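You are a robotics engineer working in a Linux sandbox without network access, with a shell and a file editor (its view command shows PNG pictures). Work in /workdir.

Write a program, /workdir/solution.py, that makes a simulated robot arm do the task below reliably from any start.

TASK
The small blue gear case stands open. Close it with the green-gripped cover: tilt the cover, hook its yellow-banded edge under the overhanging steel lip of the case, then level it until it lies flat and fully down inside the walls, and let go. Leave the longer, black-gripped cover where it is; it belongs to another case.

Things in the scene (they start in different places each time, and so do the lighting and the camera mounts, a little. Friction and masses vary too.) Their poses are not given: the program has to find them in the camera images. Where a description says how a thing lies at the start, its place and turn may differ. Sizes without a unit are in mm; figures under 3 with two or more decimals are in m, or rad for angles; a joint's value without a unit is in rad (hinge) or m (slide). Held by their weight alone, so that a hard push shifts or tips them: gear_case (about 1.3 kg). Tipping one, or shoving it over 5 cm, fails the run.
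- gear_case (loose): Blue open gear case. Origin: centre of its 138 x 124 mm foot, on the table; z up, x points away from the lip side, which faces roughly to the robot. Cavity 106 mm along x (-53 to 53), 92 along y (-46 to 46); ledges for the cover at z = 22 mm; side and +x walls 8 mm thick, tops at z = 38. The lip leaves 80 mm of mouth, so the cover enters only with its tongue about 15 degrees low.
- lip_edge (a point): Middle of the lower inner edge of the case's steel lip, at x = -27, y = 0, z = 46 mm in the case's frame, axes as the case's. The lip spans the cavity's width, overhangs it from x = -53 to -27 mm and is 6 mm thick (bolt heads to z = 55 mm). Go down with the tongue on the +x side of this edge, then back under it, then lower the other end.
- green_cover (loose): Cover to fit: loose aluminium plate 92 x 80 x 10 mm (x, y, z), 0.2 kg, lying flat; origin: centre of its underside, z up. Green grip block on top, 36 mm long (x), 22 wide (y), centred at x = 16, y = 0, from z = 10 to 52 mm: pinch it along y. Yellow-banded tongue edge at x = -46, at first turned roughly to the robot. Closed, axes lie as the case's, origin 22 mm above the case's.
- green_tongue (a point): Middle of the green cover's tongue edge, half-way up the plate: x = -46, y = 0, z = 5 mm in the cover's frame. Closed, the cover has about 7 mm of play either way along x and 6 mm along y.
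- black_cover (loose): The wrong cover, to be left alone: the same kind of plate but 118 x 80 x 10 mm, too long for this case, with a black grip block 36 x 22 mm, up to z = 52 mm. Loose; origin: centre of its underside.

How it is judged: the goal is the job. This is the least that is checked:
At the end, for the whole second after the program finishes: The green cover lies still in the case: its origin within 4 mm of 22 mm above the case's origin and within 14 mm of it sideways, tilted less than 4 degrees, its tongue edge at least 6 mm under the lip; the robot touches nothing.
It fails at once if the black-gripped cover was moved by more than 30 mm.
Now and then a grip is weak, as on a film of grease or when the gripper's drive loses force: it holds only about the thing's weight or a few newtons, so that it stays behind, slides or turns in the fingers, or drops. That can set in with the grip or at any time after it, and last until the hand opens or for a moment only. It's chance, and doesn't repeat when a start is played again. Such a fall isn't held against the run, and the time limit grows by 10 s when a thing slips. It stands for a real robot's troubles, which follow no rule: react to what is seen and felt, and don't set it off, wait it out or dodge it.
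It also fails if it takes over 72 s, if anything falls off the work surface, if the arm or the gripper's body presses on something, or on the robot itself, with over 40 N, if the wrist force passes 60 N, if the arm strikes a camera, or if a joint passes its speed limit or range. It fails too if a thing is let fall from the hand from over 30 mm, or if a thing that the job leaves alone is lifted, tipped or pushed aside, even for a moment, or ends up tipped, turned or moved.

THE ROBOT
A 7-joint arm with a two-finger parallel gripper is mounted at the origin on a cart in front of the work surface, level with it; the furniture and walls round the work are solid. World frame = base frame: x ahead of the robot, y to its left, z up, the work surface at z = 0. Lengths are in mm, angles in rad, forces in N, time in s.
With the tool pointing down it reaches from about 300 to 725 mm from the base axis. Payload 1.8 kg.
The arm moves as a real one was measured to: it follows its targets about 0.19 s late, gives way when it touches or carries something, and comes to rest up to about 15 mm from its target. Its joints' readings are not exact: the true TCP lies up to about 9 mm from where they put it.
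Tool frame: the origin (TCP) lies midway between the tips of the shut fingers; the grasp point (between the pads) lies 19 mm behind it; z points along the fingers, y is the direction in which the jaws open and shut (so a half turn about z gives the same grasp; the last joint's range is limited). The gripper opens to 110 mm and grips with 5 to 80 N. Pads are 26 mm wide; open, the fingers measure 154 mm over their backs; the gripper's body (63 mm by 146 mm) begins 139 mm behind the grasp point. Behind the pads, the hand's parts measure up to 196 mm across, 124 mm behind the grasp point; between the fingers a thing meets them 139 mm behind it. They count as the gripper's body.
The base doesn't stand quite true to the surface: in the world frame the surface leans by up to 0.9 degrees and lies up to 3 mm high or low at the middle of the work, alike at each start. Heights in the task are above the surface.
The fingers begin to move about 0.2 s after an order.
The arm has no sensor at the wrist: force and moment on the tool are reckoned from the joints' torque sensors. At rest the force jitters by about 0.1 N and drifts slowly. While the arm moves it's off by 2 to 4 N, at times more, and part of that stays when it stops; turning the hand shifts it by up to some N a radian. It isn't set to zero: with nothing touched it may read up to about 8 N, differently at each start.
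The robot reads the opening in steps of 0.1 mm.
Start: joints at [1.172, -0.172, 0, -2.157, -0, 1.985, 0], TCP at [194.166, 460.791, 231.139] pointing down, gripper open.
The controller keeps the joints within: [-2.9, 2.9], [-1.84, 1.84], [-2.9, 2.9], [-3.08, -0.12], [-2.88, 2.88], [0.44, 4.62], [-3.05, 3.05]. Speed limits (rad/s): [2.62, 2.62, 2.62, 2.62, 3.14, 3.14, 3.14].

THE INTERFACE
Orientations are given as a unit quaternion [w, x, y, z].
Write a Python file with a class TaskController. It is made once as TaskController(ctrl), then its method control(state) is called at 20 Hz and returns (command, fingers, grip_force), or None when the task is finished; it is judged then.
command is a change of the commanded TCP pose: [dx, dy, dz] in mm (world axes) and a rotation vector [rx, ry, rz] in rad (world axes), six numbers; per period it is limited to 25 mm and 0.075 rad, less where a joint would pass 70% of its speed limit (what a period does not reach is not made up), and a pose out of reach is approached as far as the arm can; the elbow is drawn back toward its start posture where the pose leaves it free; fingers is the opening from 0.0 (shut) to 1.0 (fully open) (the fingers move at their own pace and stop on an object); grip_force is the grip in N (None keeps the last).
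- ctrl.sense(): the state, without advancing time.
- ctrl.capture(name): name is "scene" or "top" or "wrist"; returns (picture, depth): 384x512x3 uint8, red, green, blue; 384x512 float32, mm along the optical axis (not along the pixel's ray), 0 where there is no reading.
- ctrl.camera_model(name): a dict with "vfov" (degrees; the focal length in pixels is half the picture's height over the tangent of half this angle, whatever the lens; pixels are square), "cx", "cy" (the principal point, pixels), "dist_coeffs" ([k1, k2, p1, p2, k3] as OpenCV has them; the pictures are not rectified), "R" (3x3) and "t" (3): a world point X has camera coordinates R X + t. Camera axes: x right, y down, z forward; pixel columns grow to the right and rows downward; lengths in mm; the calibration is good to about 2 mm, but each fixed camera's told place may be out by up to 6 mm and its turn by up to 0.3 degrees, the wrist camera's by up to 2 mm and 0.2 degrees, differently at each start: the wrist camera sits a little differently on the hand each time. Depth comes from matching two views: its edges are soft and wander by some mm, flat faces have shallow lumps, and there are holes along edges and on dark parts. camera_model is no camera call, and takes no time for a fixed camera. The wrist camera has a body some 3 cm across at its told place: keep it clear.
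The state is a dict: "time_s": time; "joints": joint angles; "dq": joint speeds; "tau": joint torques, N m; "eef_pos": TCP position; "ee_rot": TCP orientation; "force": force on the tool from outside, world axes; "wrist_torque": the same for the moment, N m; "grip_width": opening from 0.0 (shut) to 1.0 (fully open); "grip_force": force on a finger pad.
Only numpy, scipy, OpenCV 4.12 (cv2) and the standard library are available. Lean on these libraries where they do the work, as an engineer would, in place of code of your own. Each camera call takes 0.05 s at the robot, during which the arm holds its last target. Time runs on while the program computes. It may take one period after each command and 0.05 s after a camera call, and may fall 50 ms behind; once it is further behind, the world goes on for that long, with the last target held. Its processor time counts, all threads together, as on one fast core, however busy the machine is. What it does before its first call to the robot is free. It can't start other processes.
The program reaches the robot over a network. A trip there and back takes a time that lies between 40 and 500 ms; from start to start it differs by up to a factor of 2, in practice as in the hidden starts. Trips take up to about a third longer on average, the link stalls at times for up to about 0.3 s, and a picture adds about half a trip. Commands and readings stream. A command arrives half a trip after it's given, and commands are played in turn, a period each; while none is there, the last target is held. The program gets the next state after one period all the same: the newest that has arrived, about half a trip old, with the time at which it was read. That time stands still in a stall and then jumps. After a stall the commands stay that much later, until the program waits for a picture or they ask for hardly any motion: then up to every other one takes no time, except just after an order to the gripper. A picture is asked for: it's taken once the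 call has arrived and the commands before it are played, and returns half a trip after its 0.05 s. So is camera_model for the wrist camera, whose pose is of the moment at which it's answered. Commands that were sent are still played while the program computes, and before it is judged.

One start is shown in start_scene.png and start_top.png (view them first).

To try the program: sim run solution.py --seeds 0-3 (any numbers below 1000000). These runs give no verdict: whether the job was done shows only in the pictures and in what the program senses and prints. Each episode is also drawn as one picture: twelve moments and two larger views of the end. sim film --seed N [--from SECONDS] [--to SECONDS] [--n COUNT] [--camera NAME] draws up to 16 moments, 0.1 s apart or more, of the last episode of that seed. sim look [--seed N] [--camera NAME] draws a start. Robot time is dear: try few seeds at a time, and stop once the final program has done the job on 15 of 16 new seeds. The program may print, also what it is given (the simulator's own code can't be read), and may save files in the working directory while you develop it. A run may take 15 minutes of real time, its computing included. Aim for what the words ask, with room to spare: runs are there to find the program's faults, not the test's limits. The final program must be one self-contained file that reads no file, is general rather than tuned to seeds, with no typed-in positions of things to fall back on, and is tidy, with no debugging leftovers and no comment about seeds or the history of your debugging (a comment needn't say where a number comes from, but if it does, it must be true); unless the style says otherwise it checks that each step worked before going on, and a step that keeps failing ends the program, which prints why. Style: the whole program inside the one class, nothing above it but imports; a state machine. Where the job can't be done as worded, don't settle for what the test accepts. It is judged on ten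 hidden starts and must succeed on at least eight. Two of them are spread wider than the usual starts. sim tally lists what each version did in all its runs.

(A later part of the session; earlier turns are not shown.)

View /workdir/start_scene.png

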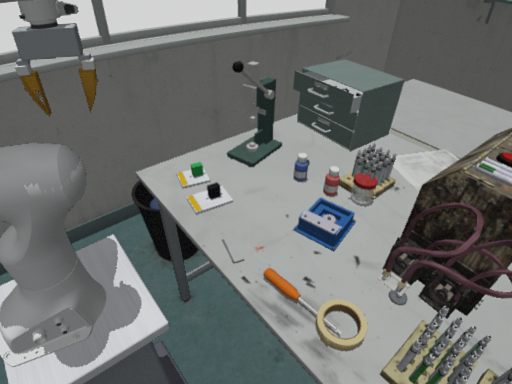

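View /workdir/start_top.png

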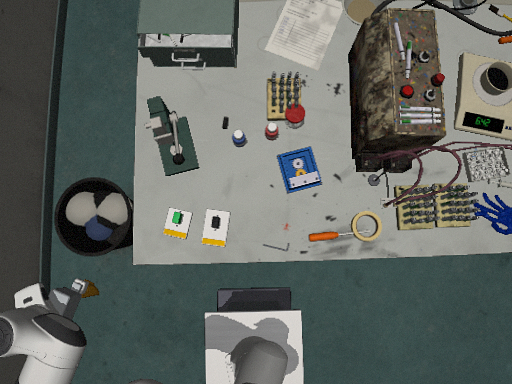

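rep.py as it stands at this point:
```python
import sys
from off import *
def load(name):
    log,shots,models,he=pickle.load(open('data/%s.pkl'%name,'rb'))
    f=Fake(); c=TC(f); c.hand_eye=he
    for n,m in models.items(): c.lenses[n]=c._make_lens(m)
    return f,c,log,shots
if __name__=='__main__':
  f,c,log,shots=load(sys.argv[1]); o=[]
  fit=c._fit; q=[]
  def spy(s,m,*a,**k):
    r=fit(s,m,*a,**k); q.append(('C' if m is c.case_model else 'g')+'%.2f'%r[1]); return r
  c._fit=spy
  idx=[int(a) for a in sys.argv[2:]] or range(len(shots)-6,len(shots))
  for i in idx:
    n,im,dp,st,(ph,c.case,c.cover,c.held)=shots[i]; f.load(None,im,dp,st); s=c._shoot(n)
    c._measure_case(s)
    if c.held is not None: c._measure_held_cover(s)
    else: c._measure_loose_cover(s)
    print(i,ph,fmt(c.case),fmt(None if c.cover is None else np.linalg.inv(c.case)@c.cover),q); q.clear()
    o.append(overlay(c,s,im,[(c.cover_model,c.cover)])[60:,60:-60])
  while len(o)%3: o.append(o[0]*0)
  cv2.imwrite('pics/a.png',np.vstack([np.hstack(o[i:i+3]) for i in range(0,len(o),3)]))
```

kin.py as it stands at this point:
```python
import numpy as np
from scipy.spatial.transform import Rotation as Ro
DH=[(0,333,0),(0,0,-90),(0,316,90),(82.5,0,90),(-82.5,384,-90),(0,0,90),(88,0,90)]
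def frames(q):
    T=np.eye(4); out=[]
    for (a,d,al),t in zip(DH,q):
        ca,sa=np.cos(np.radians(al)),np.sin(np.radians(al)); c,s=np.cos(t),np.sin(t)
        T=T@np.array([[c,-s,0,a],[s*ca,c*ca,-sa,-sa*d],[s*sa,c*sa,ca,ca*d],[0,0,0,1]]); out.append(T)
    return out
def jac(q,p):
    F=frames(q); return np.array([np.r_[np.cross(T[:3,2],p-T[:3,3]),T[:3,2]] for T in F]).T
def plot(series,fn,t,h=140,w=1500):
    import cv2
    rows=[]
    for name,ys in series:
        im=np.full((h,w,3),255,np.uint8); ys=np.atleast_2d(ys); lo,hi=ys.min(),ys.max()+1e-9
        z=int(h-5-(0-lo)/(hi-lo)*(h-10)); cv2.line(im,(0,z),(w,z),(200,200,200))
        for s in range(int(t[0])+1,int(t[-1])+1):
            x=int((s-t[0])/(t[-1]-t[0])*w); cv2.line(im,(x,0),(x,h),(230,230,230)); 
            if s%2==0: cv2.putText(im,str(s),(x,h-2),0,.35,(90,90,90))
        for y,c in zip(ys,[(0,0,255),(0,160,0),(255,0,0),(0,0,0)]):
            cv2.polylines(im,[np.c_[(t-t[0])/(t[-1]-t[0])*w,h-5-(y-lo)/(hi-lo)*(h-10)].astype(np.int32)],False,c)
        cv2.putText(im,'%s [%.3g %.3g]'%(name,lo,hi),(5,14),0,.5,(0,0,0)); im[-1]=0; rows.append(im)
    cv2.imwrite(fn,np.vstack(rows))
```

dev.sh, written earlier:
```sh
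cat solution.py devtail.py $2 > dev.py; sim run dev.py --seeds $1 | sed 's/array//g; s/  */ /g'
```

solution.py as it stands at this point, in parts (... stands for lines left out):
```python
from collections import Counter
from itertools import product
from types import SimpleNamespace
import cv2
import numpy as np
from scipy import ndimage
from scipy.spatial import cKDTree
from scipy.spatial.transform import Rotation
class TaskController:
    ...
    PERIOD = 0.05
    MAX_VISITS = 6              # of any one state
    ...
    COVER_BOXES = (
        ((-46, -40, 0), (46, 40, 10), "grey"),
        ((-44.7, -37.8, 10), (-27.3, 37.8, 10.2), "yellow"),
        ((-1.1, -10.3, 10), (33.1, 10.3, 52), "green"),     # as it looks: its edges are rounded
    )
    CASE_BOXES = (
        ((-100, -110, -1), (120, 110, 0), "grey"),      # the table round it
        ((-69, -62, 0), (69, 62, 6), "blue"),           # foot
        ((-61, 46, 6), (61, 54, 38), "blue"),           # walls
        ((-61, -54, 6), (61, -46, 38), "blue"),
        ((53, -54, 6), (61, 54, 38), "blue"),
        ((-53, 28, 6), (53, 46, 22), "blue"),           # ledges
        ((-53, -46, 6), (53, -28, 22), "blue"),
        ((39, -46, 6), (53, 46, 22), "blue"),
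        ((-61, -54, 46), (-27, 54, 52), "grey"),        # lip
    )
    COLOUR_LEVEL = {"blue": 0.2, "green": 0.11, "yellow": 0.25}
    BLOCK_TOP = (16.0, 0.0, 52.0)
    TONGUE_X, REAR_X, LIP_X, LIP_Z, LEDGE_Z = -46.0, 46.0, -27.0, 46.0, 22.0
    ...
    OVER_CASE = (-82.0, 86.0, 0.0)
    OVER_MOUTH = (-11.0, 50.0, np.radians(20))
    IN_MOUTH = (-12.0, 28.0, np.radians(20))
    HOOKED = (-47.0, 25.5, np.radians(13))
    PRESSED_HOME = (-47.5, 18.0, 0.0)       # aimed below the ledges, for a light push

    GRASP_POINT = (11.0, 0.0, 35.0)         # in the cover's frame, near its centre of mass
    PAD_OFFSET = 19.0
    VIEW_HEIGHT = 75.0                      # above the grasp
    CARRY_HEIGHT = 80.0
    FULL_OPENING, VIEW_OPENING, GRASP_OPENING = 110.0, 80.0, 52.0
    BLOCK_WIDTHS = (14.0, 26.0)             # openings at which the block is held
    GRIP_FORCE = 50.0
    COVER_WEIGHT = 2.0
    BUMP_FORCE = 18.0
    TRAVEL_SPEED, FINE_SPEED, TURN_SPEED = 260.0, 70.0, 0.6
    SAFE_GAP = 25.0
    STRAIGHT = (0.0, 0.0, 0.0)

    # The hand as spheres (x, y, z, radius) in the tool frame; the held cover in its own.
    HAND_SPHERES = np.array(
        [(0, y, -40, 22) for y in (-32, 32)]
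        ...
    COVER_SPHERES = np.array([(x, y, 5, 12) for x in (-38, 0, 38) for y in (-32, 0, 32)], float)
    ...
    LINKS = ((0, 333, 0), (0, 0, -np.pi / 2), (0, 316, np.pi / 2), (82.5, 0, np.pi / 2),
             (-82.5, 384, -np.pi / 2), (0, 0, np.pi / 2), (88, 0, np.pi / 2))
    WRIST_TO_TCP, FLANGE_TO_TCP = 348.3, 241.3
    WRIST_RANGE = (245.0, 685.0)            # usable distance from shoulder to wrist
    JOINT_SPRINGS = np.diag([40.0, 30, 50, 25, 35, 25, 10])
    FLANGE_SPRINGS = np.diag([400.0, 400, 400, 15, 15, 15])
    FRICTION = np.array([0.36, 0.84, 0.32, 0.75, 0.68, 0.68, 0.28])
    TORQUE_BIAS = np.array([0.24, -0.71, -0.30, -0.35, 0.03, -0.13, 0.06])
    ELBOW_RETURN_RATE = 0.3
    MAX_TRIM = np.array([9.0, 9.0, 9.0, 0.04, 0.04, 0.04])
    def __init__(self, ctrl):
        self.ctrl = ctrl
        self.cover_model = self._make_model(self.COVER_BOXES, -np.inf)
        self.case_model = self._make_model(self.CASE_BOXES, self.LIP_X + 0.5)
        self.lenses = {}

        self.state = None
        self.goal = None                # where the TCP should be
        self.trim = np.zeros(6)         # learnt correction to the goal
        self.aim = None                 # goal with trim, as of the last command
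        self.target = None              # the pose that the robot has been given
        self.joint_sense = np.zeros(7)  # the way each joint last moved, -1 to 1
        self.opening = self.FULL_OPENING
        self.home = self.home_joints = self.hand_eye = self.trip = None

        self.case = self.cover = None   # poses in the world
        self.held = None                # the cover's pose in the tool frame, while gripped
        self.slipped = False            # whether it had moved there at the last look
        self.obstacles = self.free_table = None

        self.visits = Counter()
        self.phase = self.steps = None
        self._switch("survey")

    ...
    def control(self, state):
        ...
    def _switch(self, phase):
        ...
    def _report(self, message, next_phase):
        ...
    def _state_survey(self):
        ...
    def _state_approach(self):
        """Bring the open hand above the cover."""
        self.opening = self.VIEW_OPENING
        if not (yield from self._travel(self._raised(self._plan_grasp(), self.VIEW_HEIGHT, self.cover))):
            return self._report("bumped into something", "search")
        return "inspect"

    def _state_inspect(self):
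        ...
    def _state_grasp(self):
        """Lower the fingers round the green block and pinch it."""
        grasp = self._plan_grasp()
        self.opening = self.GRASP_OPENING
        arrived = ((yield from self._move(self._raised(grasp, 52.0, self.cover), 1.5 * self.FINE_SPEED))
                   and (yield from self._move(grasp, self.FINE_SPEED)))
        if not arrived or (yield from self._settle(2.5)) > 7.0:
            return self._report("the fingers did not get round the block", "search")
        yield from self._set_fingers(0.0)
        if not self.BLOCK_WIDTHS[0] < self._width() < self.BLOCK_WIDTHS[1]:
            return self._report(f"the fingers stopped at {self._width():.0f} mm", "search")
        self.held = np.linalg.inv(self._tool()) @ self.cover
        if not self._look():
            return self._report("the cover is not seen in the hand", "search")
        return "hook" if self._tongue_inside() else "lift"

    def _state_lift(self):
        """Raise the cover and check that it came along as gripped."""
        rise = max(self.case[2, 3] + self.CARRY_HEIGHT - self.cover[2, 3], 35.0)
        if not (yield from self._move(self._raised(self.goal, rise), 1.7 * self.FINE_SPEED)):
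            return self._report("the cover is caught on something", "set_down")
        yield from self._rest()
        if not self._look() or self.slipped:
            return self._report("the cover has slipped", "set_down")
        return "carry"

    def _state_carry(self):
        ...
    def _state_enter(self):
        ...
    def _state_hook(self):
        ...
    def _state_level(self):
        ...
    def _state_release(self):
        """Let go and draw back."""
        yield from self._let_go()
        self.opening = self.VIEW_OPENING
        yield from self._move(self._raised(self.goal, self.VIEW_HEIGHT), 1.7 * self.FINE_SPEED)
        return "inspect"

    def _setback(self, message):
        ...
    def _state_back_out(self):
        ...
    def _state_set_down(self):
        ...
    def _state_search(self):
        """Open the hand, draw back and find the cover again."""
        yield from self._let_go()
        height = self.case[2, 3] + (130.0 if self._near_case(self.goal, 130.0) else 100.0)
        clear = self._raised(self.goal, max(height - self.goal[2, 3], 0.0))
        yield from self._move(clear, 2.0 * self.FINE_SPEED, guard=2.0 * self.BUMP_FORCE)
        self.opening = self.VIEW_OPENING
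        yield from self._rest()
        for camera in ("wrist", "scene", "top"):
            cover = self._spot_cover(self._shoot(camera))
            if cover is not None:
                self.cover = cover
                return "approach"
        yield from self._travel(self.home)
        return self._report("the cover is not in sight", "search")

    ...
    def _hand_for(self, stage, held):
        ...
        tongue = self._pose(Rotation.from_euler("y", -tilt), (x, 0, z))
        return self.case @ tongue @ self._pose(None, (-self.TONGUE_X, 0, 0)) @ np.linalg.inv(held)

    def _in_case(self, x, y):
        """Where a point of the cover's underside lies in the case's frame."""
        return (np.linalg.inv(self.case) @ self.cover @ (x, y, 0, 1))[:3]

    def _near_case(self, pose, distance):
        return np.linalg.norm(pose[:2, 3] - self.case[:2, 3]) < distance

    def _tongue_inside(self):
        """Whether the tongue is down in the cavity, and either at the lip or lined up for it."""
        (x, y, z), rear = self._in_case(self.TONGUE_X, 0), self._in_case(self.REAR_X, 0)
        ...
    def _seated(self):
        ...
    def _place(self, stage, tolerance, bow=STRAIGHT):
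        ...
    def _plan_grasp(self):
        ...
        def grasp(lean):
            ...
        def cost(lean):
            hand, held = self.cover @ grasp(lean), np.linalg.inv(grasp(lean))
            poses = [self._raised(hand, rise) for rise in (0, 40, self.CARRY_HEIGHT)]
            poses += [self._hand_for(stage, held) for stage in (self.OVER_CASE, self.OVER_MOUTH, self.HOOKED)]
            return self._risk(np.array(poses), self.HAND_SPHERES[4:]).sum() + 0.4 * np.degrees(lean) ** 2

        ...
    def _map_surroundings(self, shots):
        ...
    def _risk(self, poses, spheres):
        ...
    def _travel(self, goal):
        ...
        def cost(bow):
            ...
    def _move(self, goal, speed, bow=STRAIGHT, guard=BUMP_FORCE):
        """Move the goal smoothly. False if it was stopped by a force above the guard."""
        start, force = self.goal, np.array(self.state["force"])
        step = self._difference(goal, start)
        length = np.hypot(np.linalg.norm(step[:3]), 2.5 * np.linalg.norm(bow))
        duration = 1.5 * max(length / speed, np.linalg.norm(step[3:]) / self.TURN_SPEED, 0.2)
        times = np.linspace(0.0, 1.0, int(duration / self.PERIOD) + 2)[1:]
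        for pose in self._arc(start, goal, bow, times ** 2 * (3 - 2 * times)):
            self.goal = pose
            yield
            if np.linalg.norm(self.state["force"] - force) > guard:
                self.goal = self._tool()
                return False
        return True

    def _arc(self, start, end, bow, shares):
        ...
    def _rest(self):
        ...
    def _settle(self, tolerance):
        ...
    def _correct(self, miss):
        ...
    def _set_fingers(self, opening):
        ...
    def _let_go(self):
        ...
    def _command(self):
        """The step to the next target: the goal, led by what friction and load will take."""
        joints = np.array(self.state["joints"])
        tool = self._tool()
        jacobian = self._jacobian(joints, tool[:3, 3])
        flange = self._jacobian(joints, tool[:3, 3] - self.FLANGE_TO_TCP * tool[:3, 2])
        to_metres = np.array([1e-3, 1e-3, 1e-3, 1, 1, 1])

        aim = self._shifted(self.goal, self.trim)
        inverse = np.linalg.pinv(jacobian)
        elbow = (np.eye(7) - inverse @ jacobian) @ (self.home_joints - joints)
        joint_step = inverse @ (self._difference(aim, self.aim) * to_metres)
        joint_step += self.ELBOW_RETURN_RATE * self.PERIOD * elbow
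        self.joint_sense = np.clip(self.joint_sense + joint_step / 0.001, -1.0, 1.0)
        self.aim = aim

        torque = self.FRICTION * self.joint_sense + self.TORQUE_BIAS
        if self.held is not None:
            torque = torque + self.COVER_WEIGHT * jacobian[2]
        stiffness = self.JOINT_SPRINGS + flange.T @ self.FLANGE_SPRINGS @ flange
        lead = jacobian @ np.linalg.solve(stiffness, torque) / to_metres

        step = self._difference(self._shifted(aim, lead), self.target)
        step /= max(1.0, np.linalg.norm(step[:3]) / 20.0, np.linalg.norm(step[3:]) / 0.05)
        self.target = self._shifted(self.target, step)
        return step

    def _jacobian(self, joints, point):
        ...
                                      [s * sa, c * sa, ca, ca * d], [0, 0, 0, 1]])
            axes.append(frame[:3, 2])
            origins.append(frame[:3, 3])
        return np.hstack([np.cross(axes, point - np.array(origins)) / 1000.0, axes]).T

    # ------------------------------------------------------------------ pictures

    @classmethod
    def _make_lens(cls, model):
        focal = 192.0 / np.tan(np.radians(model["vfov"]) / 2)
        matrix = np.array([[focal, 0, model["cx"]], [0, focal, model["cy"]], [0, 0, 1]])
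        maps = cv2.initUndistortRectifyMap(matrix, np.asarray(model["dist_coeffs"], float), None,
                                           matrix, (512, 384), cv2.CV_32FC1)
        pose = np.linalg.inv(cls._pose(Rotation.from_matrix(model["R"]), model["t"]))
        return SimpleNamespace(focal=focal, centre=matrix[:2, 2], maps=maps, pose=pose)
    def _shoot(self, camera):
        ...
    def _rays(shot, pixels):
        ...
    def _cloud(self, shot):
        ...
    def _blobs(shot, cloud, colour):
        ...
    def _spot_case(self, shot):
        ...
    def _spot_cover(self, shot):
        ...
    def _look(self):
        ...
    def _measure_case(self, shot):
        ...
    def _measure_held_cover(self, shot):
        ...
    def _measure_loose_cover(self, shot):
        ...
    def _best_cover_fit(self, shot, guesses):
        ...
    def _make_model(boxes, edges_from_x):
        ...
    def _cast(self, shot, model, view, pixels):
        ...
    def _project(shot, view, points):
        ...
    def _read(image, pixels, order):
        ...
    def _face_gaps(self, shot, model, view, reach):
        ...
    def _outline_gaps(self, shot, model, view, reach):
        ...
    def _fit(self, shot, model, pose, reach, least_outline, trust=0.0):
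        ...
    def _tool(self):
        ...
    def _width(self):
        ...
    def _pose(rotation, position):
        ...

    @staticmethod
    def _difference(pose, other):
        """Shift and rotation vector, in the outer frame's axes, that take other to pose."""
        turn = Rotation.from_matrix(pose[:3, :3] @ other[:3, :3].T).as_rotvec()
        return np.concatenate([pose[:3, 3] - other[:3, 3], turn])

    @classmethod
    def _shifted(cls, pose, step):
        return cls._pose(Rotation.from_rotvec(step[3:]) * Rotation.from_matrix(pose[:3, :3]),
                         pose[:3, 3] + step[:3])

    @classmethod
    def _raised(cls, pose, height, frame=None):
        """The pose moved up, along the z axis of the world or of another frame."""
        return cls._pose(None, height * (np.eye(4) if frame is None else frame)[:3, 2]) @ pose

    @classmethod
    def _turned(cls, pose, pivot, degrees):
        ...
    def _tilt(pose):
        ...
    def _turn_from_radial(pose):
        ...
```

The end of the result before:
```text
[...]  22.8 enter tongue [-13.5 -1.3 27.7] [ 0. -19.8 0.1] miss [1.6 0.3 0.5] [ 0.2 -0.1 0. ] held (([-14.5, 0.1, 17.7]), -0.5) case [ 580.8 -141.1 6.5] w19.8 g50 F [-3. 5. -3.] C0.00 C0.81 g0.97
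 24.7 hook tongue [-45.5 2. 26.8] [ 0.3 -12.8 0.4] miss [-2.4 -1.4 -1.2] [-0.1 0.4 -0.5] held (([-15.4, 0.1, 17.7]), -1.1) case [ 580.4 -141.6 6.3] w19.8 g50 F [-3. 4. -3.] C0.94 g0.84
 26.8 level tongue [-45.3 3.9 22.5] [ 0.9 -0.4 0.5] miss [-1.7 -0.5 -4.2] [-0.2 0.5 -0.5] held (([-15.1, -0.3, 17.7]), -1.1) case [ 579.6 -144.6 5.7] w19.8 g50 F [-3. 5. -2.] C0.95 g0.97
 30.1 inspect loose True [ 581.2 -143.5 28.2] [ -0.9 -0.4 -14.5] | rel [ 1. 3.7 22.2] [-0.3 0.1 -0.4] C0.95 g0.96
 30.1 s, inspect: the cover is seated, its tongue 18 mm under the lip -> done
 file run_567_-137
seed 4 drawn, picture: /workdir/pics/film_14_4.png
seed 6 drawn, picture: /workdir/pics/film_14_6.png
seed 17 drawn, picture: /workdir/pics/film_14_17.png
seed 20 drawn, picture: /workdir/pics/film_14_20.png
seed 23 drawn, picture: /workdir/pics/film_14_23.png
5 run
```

```bash
cd /workdir; cat > v8.py <<'E'
import sys
from rep import *
np.set_printoptions(suppress=True,linewidth=200)
f,c,log,shots=load(sys.argv[1]); S=[]
for n,im,dp,st,_ in shots[:2]:
    f.load(None,im,dp,st); S.append(c._shoot(n))
_,c.case,c.cover,_=shots[3][4]; c._map_surroundings(S)
D=c.obstacles.data; print(D[(D[:,2]>150)&(D[:,0]<640)&(np.abs(D[:,1])<330)].astype(int).tolist())
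for lean in np.radians([0,5,10,15,20]):
    g=c._pose(Ro.from_euler('y',-lean)*Ro.from_euler('x',np.pi),c.GRASP_POINT)@c._pose(None,(0,0,19)); o=[]
    P=[c._raised(c.cover@g,r) for r in (0,40,80)]+[c._hand_for(s,np.linalg.inv(g)) for s in (c.OVER_CASE,c.OVER_MOUTH,c.HOOKED)]
    for p in P:
        sp=c.HAND_SPHERES[4:]; d,i=c.obstacles.query(sp[:,:3]@p[:3,:3].T+p[:3,3]); k=(d-sp[:,3]).argmin(); o.append('%.0f(s%d %s)'%((d-sp[:,3])[k],k+4,D[i[k]].astype(int)))
    print(round(np.degrees(lean)),o)
E
python3 v8.py run_564_-42; sim film --seed 23 --from 5 --to 22 --n 12
```

```text
[[575, 155, 355], [575, 155, 365], [575, 165, 355], [575, 165, 365], [575, 175, 355], [585, 155, 355], [585, 165, 355], [585, 165, 365], [585, 165, 375], [585, 175, 355], [585, 175, 365], [595, 175, 345], [605, 195, 355], [625, 175, 305], [625, 185, 325], [625, 205, 325], [625, 205, 335], [635, 185, 295], [635, 185, 305], [635, 185, 315], [635, 195, 315]]
0 ['2(s11 [575 155 355])', '3(s10 [575 155 355])', '4(s10 [575 155 365])', '118(s7 [575 155 355])', '128(s7 [575 155 355])', '110(s5 [535 -25  65])']
5 ['25(s11 [575 155 355])', '22(s10 [575 155 355])', '9(s9 [575 155 355])', '118(s7 [575 155 355])', '131(s7 [575 155 355])', '107(s5 [525 -35  65])']
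10 ['49(s11 [575 155 355])', '36(s9 [575 155 355])', '6(s9 [575 155 355])', '119(s7 [575 155 355])', '126(s5 [525 -35  65])', '103(s5 [515 -35  65])']
15 ['73(s9 [575 155 355])', '38(s9 [575 155 355])', '13(s9 [575 155 355])', '123(s7 [575 155 355])', '120(s5 [525 -35  65])', '99(s5 [515 -25  65])']
20 ['79(s9 [575 155 355])', '47(s9 [575 155 355])', '26(s9 [575 155 355])', '128(s7 [575 155 355])', '114(s5 [515 -25  65])', '94(s5 [515 -25  65])']
picture: /workdir/pics/part_0_23.png
```

```bash
cd /workdir; python3 - <<'E'
s=open('solution.py').read()
def rep(a,b):
    global s
    assert s.count(a)==1,a
    s=s.replace(a,b)
def between(a,b,new):
    global s
    i=s.index(a); j=s.index(b,i); s=s[:i]+new+s[j:]
rep('''    VIEW_HEIGHT = 75.0                      # above the grasp
    CARRY_HEIGHT = 80.0
''','''    VIEW_OFFSET = (-25.0, 0.0, 75.0)        # from the grasp, in the cover's axes
    LIFT_HEIGHT = 60.0
''')
rep("self._travel(self._raised(self._plan_grasp(), self.VIEW_HEIGHT, self.cover))","self._travel(self._beside(self._plan_grasp(), self.VIEW_OFFSET))")
rep("self._move(self._raised(grasp, 52.0, self.cover), 1.5","self._move(self._beside(grasp, (0, 0, 50)), 1.5")
rep("rise = max(self.case[2, 3] + self.CARRY_HEIGHT - self.cover[2, 3], 35.0)","rise = np.clip(self.case[2, 3] + 90.0 - self.cover[2, 3], 35.0, self.LIFT_HEIGHT)")
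rep("self._raised(self.goal, self.VIEW_HEIGHT), 1.7","self._raised(self.goal, self.VIEW_OFFSET[2]), 1.7")
rep("else 100.0)","else 82.0)")
rep('''            poses = [self._raised(hand, rise) for rise in (0, 40, self.CARRY_HEIGHT)]
''','''            poses = [hand, self._raised(hand, self.LIFT_HEIGHT), self._beside(hand, self.VIEW_OFFSET)]
''')
rep('''    def _near_case(self''','''    def _beside(self, pose, offset):
        """The pose moved by an offset given in the cover's axes."""
        return self._pose(None, self.cover[:3, :3] @ offset) @ pose

    def _near_case(self''')
between("    def _raised(cls","    @classmethod\n    def _turned",'''    def _raised(cls, pose, height):
        return cls._pose(None, (0.0, 0.0, height)) @ pose

''')
between("        times = np.linspace(0.0, 1.0, int(duration","            if np.linalg.norm(self.state[\"force\"]",'''        progress, pace = 0.0, 1.0
        while progress < 1.0:
            progress = min(progress + pace * self.PERIOD / duration, 1.0)
            self.goal = self._arc(start, goal, bow, np.array([progress ** 2 * (3 - 2 * progress)]))[0]
            yield
            pace = np.clip(pace * self.JOINT_SPEED / max(self.joint_speed, 0.8 * self.JOINT_SPEED), 0.25, 1.0)
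''')
rep('''        self.aim = aim
''','''        self.aim, self.joint_speed = aim, np.abs(joint_step).max() / self.PERIOD
''')
rep('''        self.opening = self.FULL_OPENING
''','''        self.joint_speed = 0.0          # of the fastest joint, as last commanded
        self.opening = self.FULL_OPENING
''')
rep("TRAVEL_SPEED, FINE_SPEED, TURN_SPEED = 260.0, 70.0, 0.6","TRAVEL_SPEED, FINE_SPEED, TURN_SPEED, JOINT_SPEED = 260.0, 70.0, 0.6, 0.9")
open('solution.py','w').write(s)
E
cat > inj.py <<'E'


_Dev = TaskController
class TaskController(_Dev):
    t0=None
    def control(s,st):
        r=super().control(st)
        ph,delay,dur,width,force=eval(open('/workdir/inj.txt').read())
        if r is None: return r
        if s.t0 is None and s.phase==ph: s.t0=len(s.log)+delay*20
        if s.t0 is not None and s.t0<=len(s.log)<s.t0+dur*20 and s.held is not None:
            return r[0],(r[1] if width is None else width/110),force
        return r
E
echo "('carry',1.6,0.5,30,50)" > inj.txt; bash dev.sh 4 inj.py | cut -c1-210
```

```text
seed 4: ran (41.02 s, 0.22 s of it while the program computed)
 peaks (forces smoothed over 0.04 s; joint_speed as a share of its limit): {'wrist_N': 3.94, 'joint_speed': 0.27}
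 printed:
 trip 0.31 case [ 567.8 -137.5 1. ] [ 0. 0. -14.7] cover [374.5 288.5 3.8] [ 0. 0. -1.3]
 5.7 inspect loose True [385.3 288.3 8.9] [ 0.1 -1.1 -1.3] | rel [-284.9 365.4 7.9] [ 0.1 -1.1 13.4] g0.98
 10.4 grasp tongue [-331.9 354.1 6.4] [ 0.1 -0.8 14.3] miss [-1.2 -0.6 -1.5] [-0.1 0.1 0.1] held (([-14.6, 0.1, 18.3]), -0.3) case [ 567.8 -137.5 1. ] w19.8 g50 F [-3. 1. -1.] g0.98
 12.4 lift tongue [-331.5 357.2 68.8] [ 0.5 -0.7 14. ] miss [-2.6 -2.9 -3.7] [-0.3 0.1 0.1] held (([-14.8, -0.2, 18.2]), -0.5) case [ 567.8 -137.5 1. ] w19.8 g50 F [-2. 4. -5.] g0.99
 15.1 s, carry: the cover has left the fingers -> search
 19.3 inspect loose True [435.5 -29.2 6.3] [ -0.5 -0.8 -19.1] | rel [-155.4 71.1 5.3] [-0.5 -0.8 -4.4] g0.98
 23.0 grasp tongue [-202.5 74.8 4.3] [-0.3 -0.6 -3.8] miss [ 1.2 -0.7 0.8] [-0.1 -0.1 -0. ] held (([-10.9, -0.2, 15.8]), -0.1) case [ 567.8 -137.5 1. ] w19.9 g50 F [-2. 5. 0.] g0.97
 25.0 lift tongue [-198.4 75.4 67.7] [-0.5 -0.9 -3.7] miss [-3. -0.5 -2.9] [-0. 0.1 0. ] held (([-10.8, -0.1, 15.8]), -0.1) case [ 567.8 -137.5 1. ] w19.9 g50 F [-3. 5. -4.] g0.97
 27.5 carry tongue [-79.3 -0.6 83.3] [-0.5 -0.5 -0.2] miss [-2.2 1.2 2.3] [0.4 0.2 0.1] held (([-10.7, -0. , 15.8]), 0.1) case [ 567.8 -137.5 1. ] w19.9 g50 F [-4. 5. -3.] g1.00
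 30.6 enter tongue [-13.1 -0.7 48. ] [ 0.5 -19.4 -0.5] miss [ 0.9 -2.4 1.9] [-0.5 -0.2 0.3] held (([-11. , -0.2, 15.9]), 0.0) case [ 581. -142. 6.5] w19.9 g50 F [-3. 4. -5.] C0.96 C0.00 C0.91 g0.98
 32.3 enter tongue [-14.5 -0.7 26.1] [ -0.2 -19.6 -0.1] miss [ 2.4 -0.9 2.4] [-0.5 -0.2 0.2] held (([-11. , 0.2, 15.8]), -0.2) case [ 580.8 -141.1 6.6] w19.9 g50 F [-4. 3. -4.] C0.00 C0.85 g0.94
 34.2 hook tongue [-46.9 0.3 25.7] [ 0.3 -12.3 -0.4] miss [-0.2 1.2 0.7] [0. 0. 0.2] held (([-11.8, 0. , 15.5]), -0.8) case [ 580.2 -141.9 6.3] w19.9 g50 F [-1. 4. -4.] C0.94 g0.94
 36.2 level tongue [-47.4 3.5 22. ] [ 0.5 -0.2 -0.1] miss [-0.1 -0.6 -3.9] [-0.1 0.2 0.3] held (([-11.6, -0.1, 15.8]), -0.9) case [ 579.7 -144.6 5.8] w19.8 g50 F [-5. 4. -2.] C0.95 g0.98
 39.5 inspect loose True [ 579.3 -143.3 28.1] [ -0.7 -0.8 -15.2] | rel [-0.8 3.3 22. ] [-0.1 -0.2 -1.1] C0.94 g0.94
 39.5 s, inspect: the cover is seated, its tongue 20 mm under the lip -> done
 file run_567_-137
seed 4 drawn, picture: /workdir/pics/film_15_4.png
1 run
```

View /workdir/pics/film_15_4.png

```bash
cd /workdir; echo "('enter',0.0,0.5,30,50)" > inj.txt; bash dev.sh 6 inj.py | cut -c1-210; echo "('enter',1.9,0.5,30,50)" > inj.txt; bash dev.sh 23 inj.py | cut -c1-210;  echo "('carry',1.75,0.5,30,50)" > inj.txt; bash dev.sh 20 inj.py | cut -c1-210
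```

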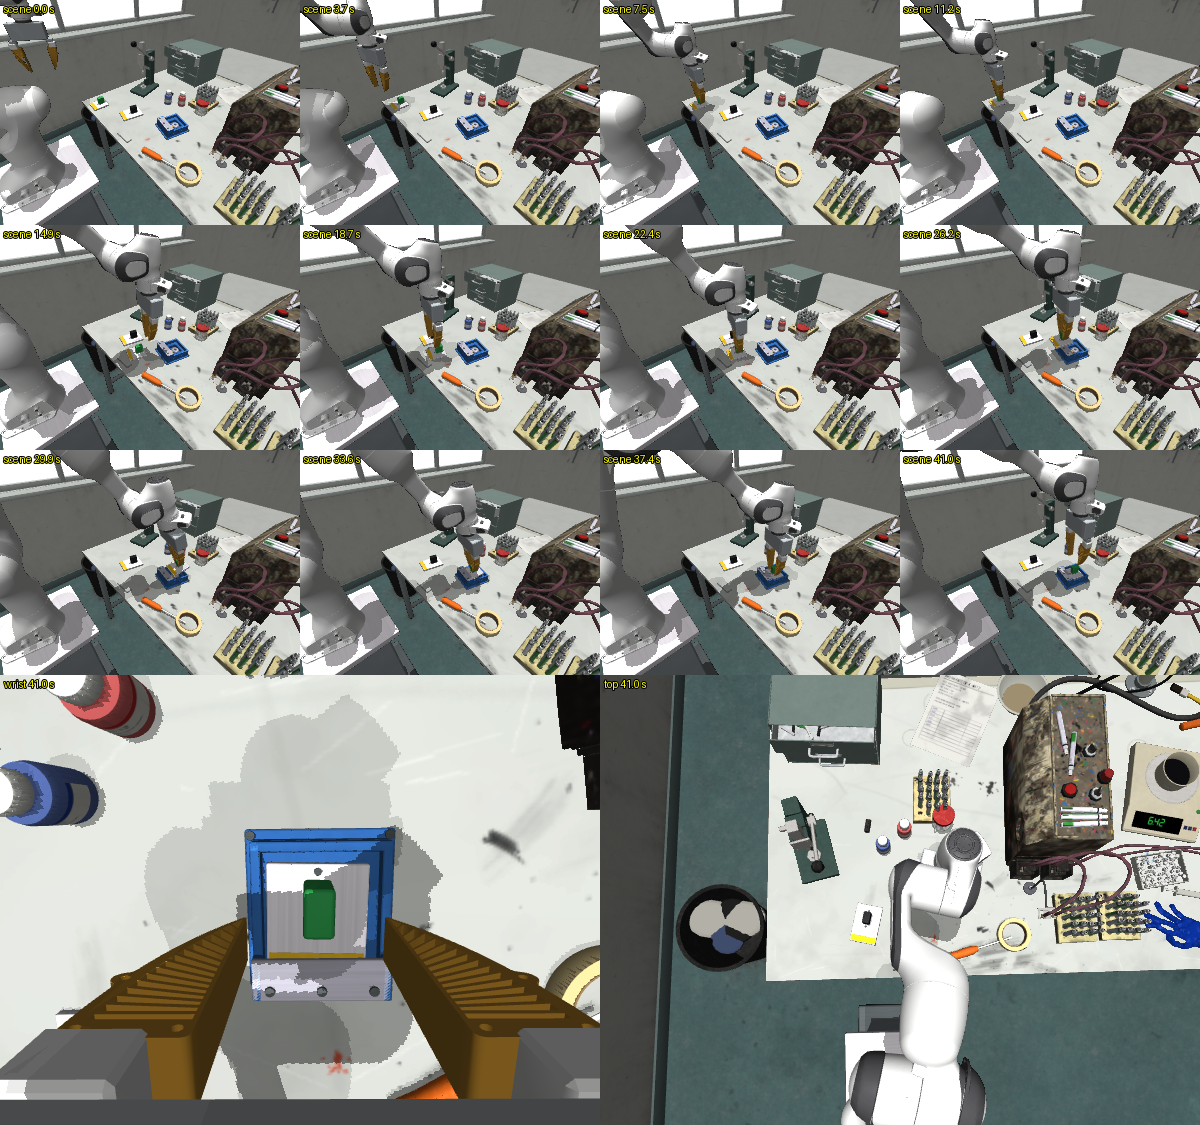

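```text
seed 6: ran (49.28 s, 0.59 s of it while the program computed)
 peaks (forces smoothed over 0.04 s; joint_speed as a share of its limit): {'wrist_N': 3.74, 'joint_speed': 0.35}
 printed:
 trip 0.39 case [ 469.3 -162. 1.7] [ 0. 0. -4.1] cover [444.7 135.5 -2.3] [ 0. 0. -23.5]
 6.6 inspect loose True [451. 136.8 10.4] [ 0.1 -0.9 -22.6] | rel [-39.6 296.8 8.7] [ 0.1 -0.9 -18.5] g0.98
 10.3 grasp tongue [-86. 310.6 7.4] [ 0.1 -0.6 -18.2] miss [1.2 0.6 0.8] [-0.1 -0.1 0.2] held (([-12.5, 0.4, 16. ]), -0.2) case [ 469.3 -162. 1.7] w19.8 g50 F [ 1. -1. 3.] g0.98
 12.5 lift tongue [-83.3 312.8 70.5] [ 0.4 -0.7 -18. ] miss [-1.6 -1.5 -2.4] [-0.3 -0. 0.1] held (([-12.4, 0.4, 16. ]), -0.0) case [ 469.3 -162. 1.7] w19.8 g50 F [ 1. -2. -3.] g0.99
 15.5 carry tongue [-83.8 -0.9 88.9] [-0.8 0. -0.4] miss [ 1.9 1.1 -2.8] [0.8 0.1 0.4] held (([-12.4, 0.2, 15.9]), -0.3) case [ 469.3 -162. 1.7] w19.8 g50 F [ 2. 0. -1.] g0.91
 16.6 s, enter: the cover has left the fingers -> search
 21.0 inspect loose True [ 478.6 -167. 46.7] [-0.6 21.4 -4.2] | rel [ 8.2 0.6 38.4] [ 0.2 21.6 0.2] C0.97 C0.93 g0.99
 26.1 grasp tongue [-34.3 0.4 55.6] [ 1.1 21.4 1.2] miss [-0. -1.1 0.6] [-0.4 0.1 0. ] held (([-10.4, 0.6, 15.6]), 0.2) case [ 470.7 -167.9 7.3] w19.8 g50 F [1. 1. 1.] C0.94 g0.91
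 28.1 lift tongue [-29. 0. 107.] [ 0.6 20.9 0.5] miss [-4.7 0.9 -0.4] [-0.1 0.5 0.4] held (([-10.4, 0.7, 15.7]), 0.3) case [ 470.3 -169.7 7.5] w19.8 g50 F [ 0. 0. -3.] C0.94 g0.97
 30.6 carry tongue [-82.3 -4.6 84.3] [-0.7 0.4 -0.1] miss [0.7 4.5 2.1] [ 0.9 -0.5 0.3] held (([-10.3, 0.6, 15.7]), 0.3) case [ 470.3 -169.7 7.5] w19.8 g50 F [ 0. 0. -2.] g0.96
 33.7 enter tongue [-12.4 -8. 45.8] [ -1. -19.2 -0.2] miss [1. 5.2 4.6] [ 0.8 -0.6 0.2] held (([-10.7, 0.5, 15.5]), 0.1) case [ 471. -163.5 8.4] w19.8 g50 F [ 1. 1. -1.] C0.97 C0.00 C0.93 g0.99
 35.2 enter tongue [-10.3 -2.7 50.5] [ -0.4 -20.1 -0. ] miss [-0.6 2.6 -0.8] [0.4 0. 0.2] held (([-10.7, 0.5, 15.6]), 0.1) case [ 471.1 -163.4 8.6] w19.8 g50 F [ 1. 1. -2.] C0.00 C0.79 g0.94
 36.8 enter tongue [-10.6 -2.3 50.2] [ -0.7 -20.1 0.1] miss [-0.2 1.7 -0.1] [0.3 0. 0.1] held (([-10.6, 0.8, 15.6]), 0.2) case [ 471.1 -163.3 8.5] w19.8 g50 F [ 1. 0. -1.] C0.00 C0.75 g0.94
 38.5 enter tongue [-11.7 0.6 49.7] [ 0.1 -20. -0.2] miss [ 0.3 -1.1 0.3] [ 0. -0. -0.1] held (([-10.6, 0.8, 15.6]), 0.2) case [ 471.6 -162.8 8.4] w19.8 g50 F [ 1. -1. -1.] C0.00 C0.94 g0.91
 40.2 enter tongue [-14.2 0.9 27.3] [ 0.3 -19.9 0.3] miss [ 2.2 -1.7 1.1] [-0.4 -0.1 -0.1] held (([-10.5, 0.8, 15.6]), 0.2) case [ 471.5 -162.3 8.3] w19.8 g50 F [-1. -1. 0.] C0.00 C0.88 g0.89
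 42.4 hook tongue [-47.1 2.1 26.1] [ 0.6 -12.7 0.5] miss [-0.3 -2.2 -0.2] [-0.4 0.5 -0.3] held (([-11.3, 0.9, 15.3]), -0.6) case [ 471. -162.6 8.1] w19.8 g50 F [ 1. 1. -2.] C0.96 g0.94
 44.5 level tongue [-44.3 2.9 22.8] [ 0.9 -0.5 -0.3] miss [-3.2 -0.2 -5.2] [-0.6 0.7 -0.3] held (([-11.2, 0.6, 15.6]), -0.7) case [ 471.1 -164.5 7.8] w19.8 g50 F [0. 1. 1.] C0.96 g0.95
 47.8 inspect loose True [ 472.9 -164.7 30.2] [-0.7 -0.2 -5. ] | rel [ 2.3 2.2 22.1] [ 0.2 0.1 -0.9] C0.95 g0.97
 47.8 s, inspect: the cover is seated, its tongue 17 mm under the lip -> done
 file run_469_-162
seed 6 drawn, picture: /workdir/pics/film_16_6.png
1 run
seed 23: ran (41.18 s, 0.28 s of it while the program computed)
 peaks (forces smoothed over 0.04 s; joint_speed as a share of its limit): {'wrist_N': 3.22, 'joint_speed': 0.67}
 printed:
 trip 0.28 case [564.9 -42.1 9.7] [ 0. 0. -14.] cover [503.7 137.5 10.1] [ 0. 0. -25.3]
 6.3 inspect loose True [511. 142.6 10.6] [ 0.1 -0.8 -23. ] | rel [-96.9 166.2 0.9] [ 0.1 -0.8 -9. ] g0.99
 11.0 grasp tongue [-146. 174.4 -0.7] [ 0.1 -0.8 -9.7] miss [-1.1 0.4 -1.7] [-0.1 0.2 0.1] held (([-25.2, 0.2, 13.1]), -15.1) case [564.9 -42.1 9.7] w19.8 g50 F [-8. -4. 1.] g0.96
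 12.9 lift tongue [-145.4 174.6 61.1] [ 0. -1.4 -9.3] miss [-1.7 -0.2 -4.3] [-0.2 0.6 0. ] held (([-25.2, 0.6, 13.3]), -14.9) case [564.9 -42.1 9.7] w19.8 g50 F [-7. -3. -3.] g0.98
 15.6 carry tongue [-80.1 0.8 87.5] [-0.1 -0.2 -0.2] miss [-1.9 0. -1.6] [0.4 0.1 0.2] held (([-25.1, 0.4, 13.1]), -14.9) case [564.9 -42.1 9.7] w19.8 g50 F [-5. -3. -2.] g0.97
 18.8 enter tongue [-79.4 -2.1 91.3] [-0.2 0.1 -1.8] miss [-5.2 -0.4 -4.1] [0.2 0.4 0.1] held (([-25.1, 0.4, 13.1]), -14.9) case [565.8 -37. 6.4] w0.4 g0 F [-7. -3. 1.] C0.98 C0.00 C0.92 g0.00 g0.00 g0.00 g0.00
 18.8 s, enter: the cover has slipped -> set_down
 19.0 s, set_down: the cover has left the fingers -> search
 25.9 inspect loose True [593. -47.8 40.9] [ -0.9 -12.2 -13. ] | rel [22.7 2.4 31.6] [ -0.2 -11.7 0.2] C0.95 g0.98
 31.4 grasp tongue [-23.2 -3.1 22.4] [ -0.4 -11.6 0.5] miss [-1.3 0.3 -0.2] [-0.1 0.1 -0.1] held (([-15. , 0. , 15.6]), -0.1) case [570. -40. 8.7] w19.9 g50 F [-7. -3. 3.] C0.95 g0.98
 33.1 hook tongue [-45.7 -3.4 25.4] [ 0.1 -12.3 -0.5] miss [-0.7 3.5 0.5] [-0.2 -0.3 0.3] held (([-15.4, 0.1, 15.5]), -0.6) case [569.6 -39.3 8.9] w19.9 g50 F [-7. -4. -2.] C0.94 g0.88
 34.6 hook tongue [-46.7 -1.9 25.8] [ -0.4 -12.1 0.3] miss [-0.5 1.4 0.6] [ 0.1 -0.1 -0.2] held (([-15.7, 0.3, 15.1]), -1.3) case [569.7 -39. 9. ] w19.9 g50 F [-6. -4. -2.] C0.95 g0.94
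 36.6 level tongue [-44.1 -0.1 22.7] [-0.8 -1.4 0.2] miss [-3. 2.9 -6.3] [ 1.4 0.7 -0. ] held (([-15.4, 0.2, 15.5]), -0.9) case [569.9 -41.8 8.8] w19.8 g50 F [-7. -5. -1.] C0.94 g0.97
 39.7 inspect loose True [572.3 -43.4 31. ] [ -0.5 -0.8 -15.1] | rel [ 2.1 1.1 22.2] [ 0.2 -0.2 -2. ] C0.95 g0.98
 39.7 s, inspect: the cover is seated, its tongue 17 mm under the lip -> done
 file run_564_-42
seed 23 drawn, picture: /workdir/pics/film_17_23.png
1 run
seed 20: ran (43.46 s, 0.6 s of it while the program computed)
 peaks (forces smoothed over 0.04 s; joint_speed as a share of its limit): {'wrist_N': 5.08, 'joint_speed': 0.43}
 printed:
 trip 0.22 case [ 547.2 -158.9 3.6] [0. 0. 1.4] cover [441.1 -0.1 -1.2] [ 0. 0. 26.6]
 6.0 inspect loose True [449.7 0.5 9.3] [-0.8 -0.4 26.2] | rel [-93.5 161.8 5.7] [-0.8 -0.4 24.8] g0.99
 9.5 grasp tongue [-135. 143.4 4.7] [-0.4 -0.4 25.5] miss [ 1.1 -0.4 0.6] [ 0. -0.1 0.1] held (([-9.6, -0.4, 16.1]), 0.1) case [ 547.2 -158.9 3.6] w19.8 g50 F [ 7. -1. 1.] g0.99
 11.4 lift tongue [-129.9 144.7 69.8] [-0.6 -0.7 25.7] miss [-3.7 -2.1 -4.7] [-0.3 0.3 0.1] held (([-9.5, -0.1, 16. ]), -0.0) case [ 547.2 -158.9 3.6] w19.8 g50 F [ 5. -1. -1.] g0.97
 13.9 carry tongue [-129.9 144.7 69.8] [-0.6 -0.7 25.7] miss [-3.7 1.3 -2.4] [ 0.4 0.4 -0. ] held (([-9.5, -0.1, 16. ]), -0.0) case [ 547.2 -158.9 3.6] w30.0 g0 F [ 7. -2. -0.] g0.00 g0.12 g0.00 g0.12 g0.00 g0.
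 13.9 s, carry: the cover is not seen in the hand -> set_down
 14.7 s, set_down: the cover has left the fingers -> search
 18.1 inspect loose True [ 561.1 -154.8 47. ] [-0.9 21.3 0.4] | rel [ 8. 4.7 38.5] [ 0. 21.6 -0.1] C0.95 g0.99
 22.7 grasp tongue [-34.4 5.2 55.4] [ 1. 21.3 0.7] miss [-0.6 -0.6 -0.2] [-0.4 0.1 0. ] held (([-10.8, 0. , 16.7]), 0.2) case [ 553.4 -160.9 7.8] w19.8 g50 F [ 7. -2. -0.] C0.96 g0.92
 24.4 lift tongue [-32.4 4.8 110.7] [ 0.6 20.9 0.8] miss [-2.2 -0. -5. ] [-0.2 0.6 0.5] held (([-10.9, 0.1, 16.9]), 0.1) case [ 553.3 -162. 8.1] w19.8 g50 F [ 8. -3. -5.] C0.96 g0.98
 26.8 carry tongue [-82. -5.2 88.2] [-1.3 0.3 -0. ] miss [-0.1 4.7 -2. ] [ 1.1 -0.1 0.2] held (([-11. , 0.4, 16.8]), -0.1) case [ 553.3 -162. 8.1] w19.8 g50 F [ 9. -3. -1.] g0.97
 29.5 enter tongue [-11.7 -2.5 50.8] [ -0.3 -19.8 -0.2] miss [ 0.4 2.7 -0.7] [ 0.6 -0.1 0.2] held (([-11.1, 0.2, 16.8]), -0.1) case [ 553.6 -159.2 8.5] w19.8 g50 F [ 6. -1. 1.] C0.96 C0.00 C0.65 g0.98
 30.8 enter tongue [-10. -1. 51.1] [ -0.1 -20.2 -0.3] miss [-0.7 1.2 -1.2] [0.3 0. 0.1] held (([-10.9, 0. , 16.7]), 0.1) case [ 553.6 -159.2 8.5] w19.8 g50 F [ 5. -3. 0.] C0.00 C0.64 g0.97
 32.4 enter tongue [-13.4 -4.1 28.8] [ -0.7 -19.7 0.3] miss [ 0.2 -0.1 -1.6] [0.2 0. 0.1] held (([-10.9, 0.1, 16.7]), -0.0) case [ 554.8 -155.1 9.4] w19.8 g50 F [ 7. -2. -1.] C0.00 C0.80 g0.98
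 33.8 enter tongue [-10.3 -1. 30.2] [ -0.2 -20.3 -0.1] miss [-1.2 0.7 -1.8] [ 0.2 0.1 -0. ] held (([-10.8, 0.1, 16.7]), 0.1) case [ 554.4 -154.8 8.9] w19.8 g50 F [ 7. -3. -0.] C0.00 C0.79 g0.96
 35.8 hook tongue [-40.5 1.9 27. ] [ 0.6 -14. 0.7] miss [-5.2 -2.2 -2. ] [-0.4 0.8 -0.3] held (([-11.1, 0.1, 16.8]), 0.2) case [ 553.4 -155.1 8.4] w19.8 g50 F [ 9. -4. 0.] C0.92 g0.97
 37.2 hook tongue [-46.9 -1.1 25.2] [ -0.2 -13.1 -0.2] miss [-0.4 1.2 0. ] [ 0.2 -0. -0.1] held (([-11.4, 0. , 17. ]), 0.3) case [ 553.5 -155.1 8.3] w19.8 g50 F [ 8. -3. 0.] C0.93 g0.91
 39.0 level tongue [-45.8 3.8 22.6] [0.9 0.1 0.5] miss [-1.4 -2.3 -3.9] [-0.5 0.4 -0. ] held (([-11.4, 0.1, 16.7]), -0.3) case [ 553.4 -157.2 8.1] w19.8 g50 F [ 7. -2. -0.] C0.97 g0.98
 42.0 inspect loose True [ 553.8 -155.5 30.6] [-0.9 -0.3 0.7] | rel [ 0.9 3.9 22.1] [-0.1 -0. 0.1] C0.94 g0.96
 42.0 s, inspect: the cover is seated, its tongue 18 mm under the lip -> done
 file run_547_-158
seed 20 drawn, picture: /workdir/pics/film_18_20.png
1 run
```

```bash
cd /workdir; cat > v9.py <<'E'
import sys
from kin import *
from rep import *
f,c,log,shots=load(sys.argv[1])
t=np.array([l[0]['time_s'] for l in log]); q=np.array([l[0]['joints'] for l in log]); dq=np.array([l[0]['dq'] for l in log])
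k=np.unravel_index(np.abs(dq).argmax(),dq.shape); print(k,t[k[0]],dq[k],log[k[0]][3],q[k[0]].round(2))
plot([('q 1,3,5,7',q[:,[0,2,4,6]].T),('q 2,4,6',q[:,[1,3,5]].T),('dq 1,3,5,7',dq[:,[0,2,4,6]].T),('dq 2,4,6',dq[:,[1,3,5]].T),('F',np.array([l[0]['force'] for l in log]).T)],'pics/b.png',t,h=170)
E
python3 v9.py run_564_-42
```

View /workdir/pics/b.png

```text
(np.int64(286), np.int64(4)) 17.325 -2.104910603667887 enter [-0.1  -0.01 -0.07 -2.55 -0.91  3.1   0.94]
```

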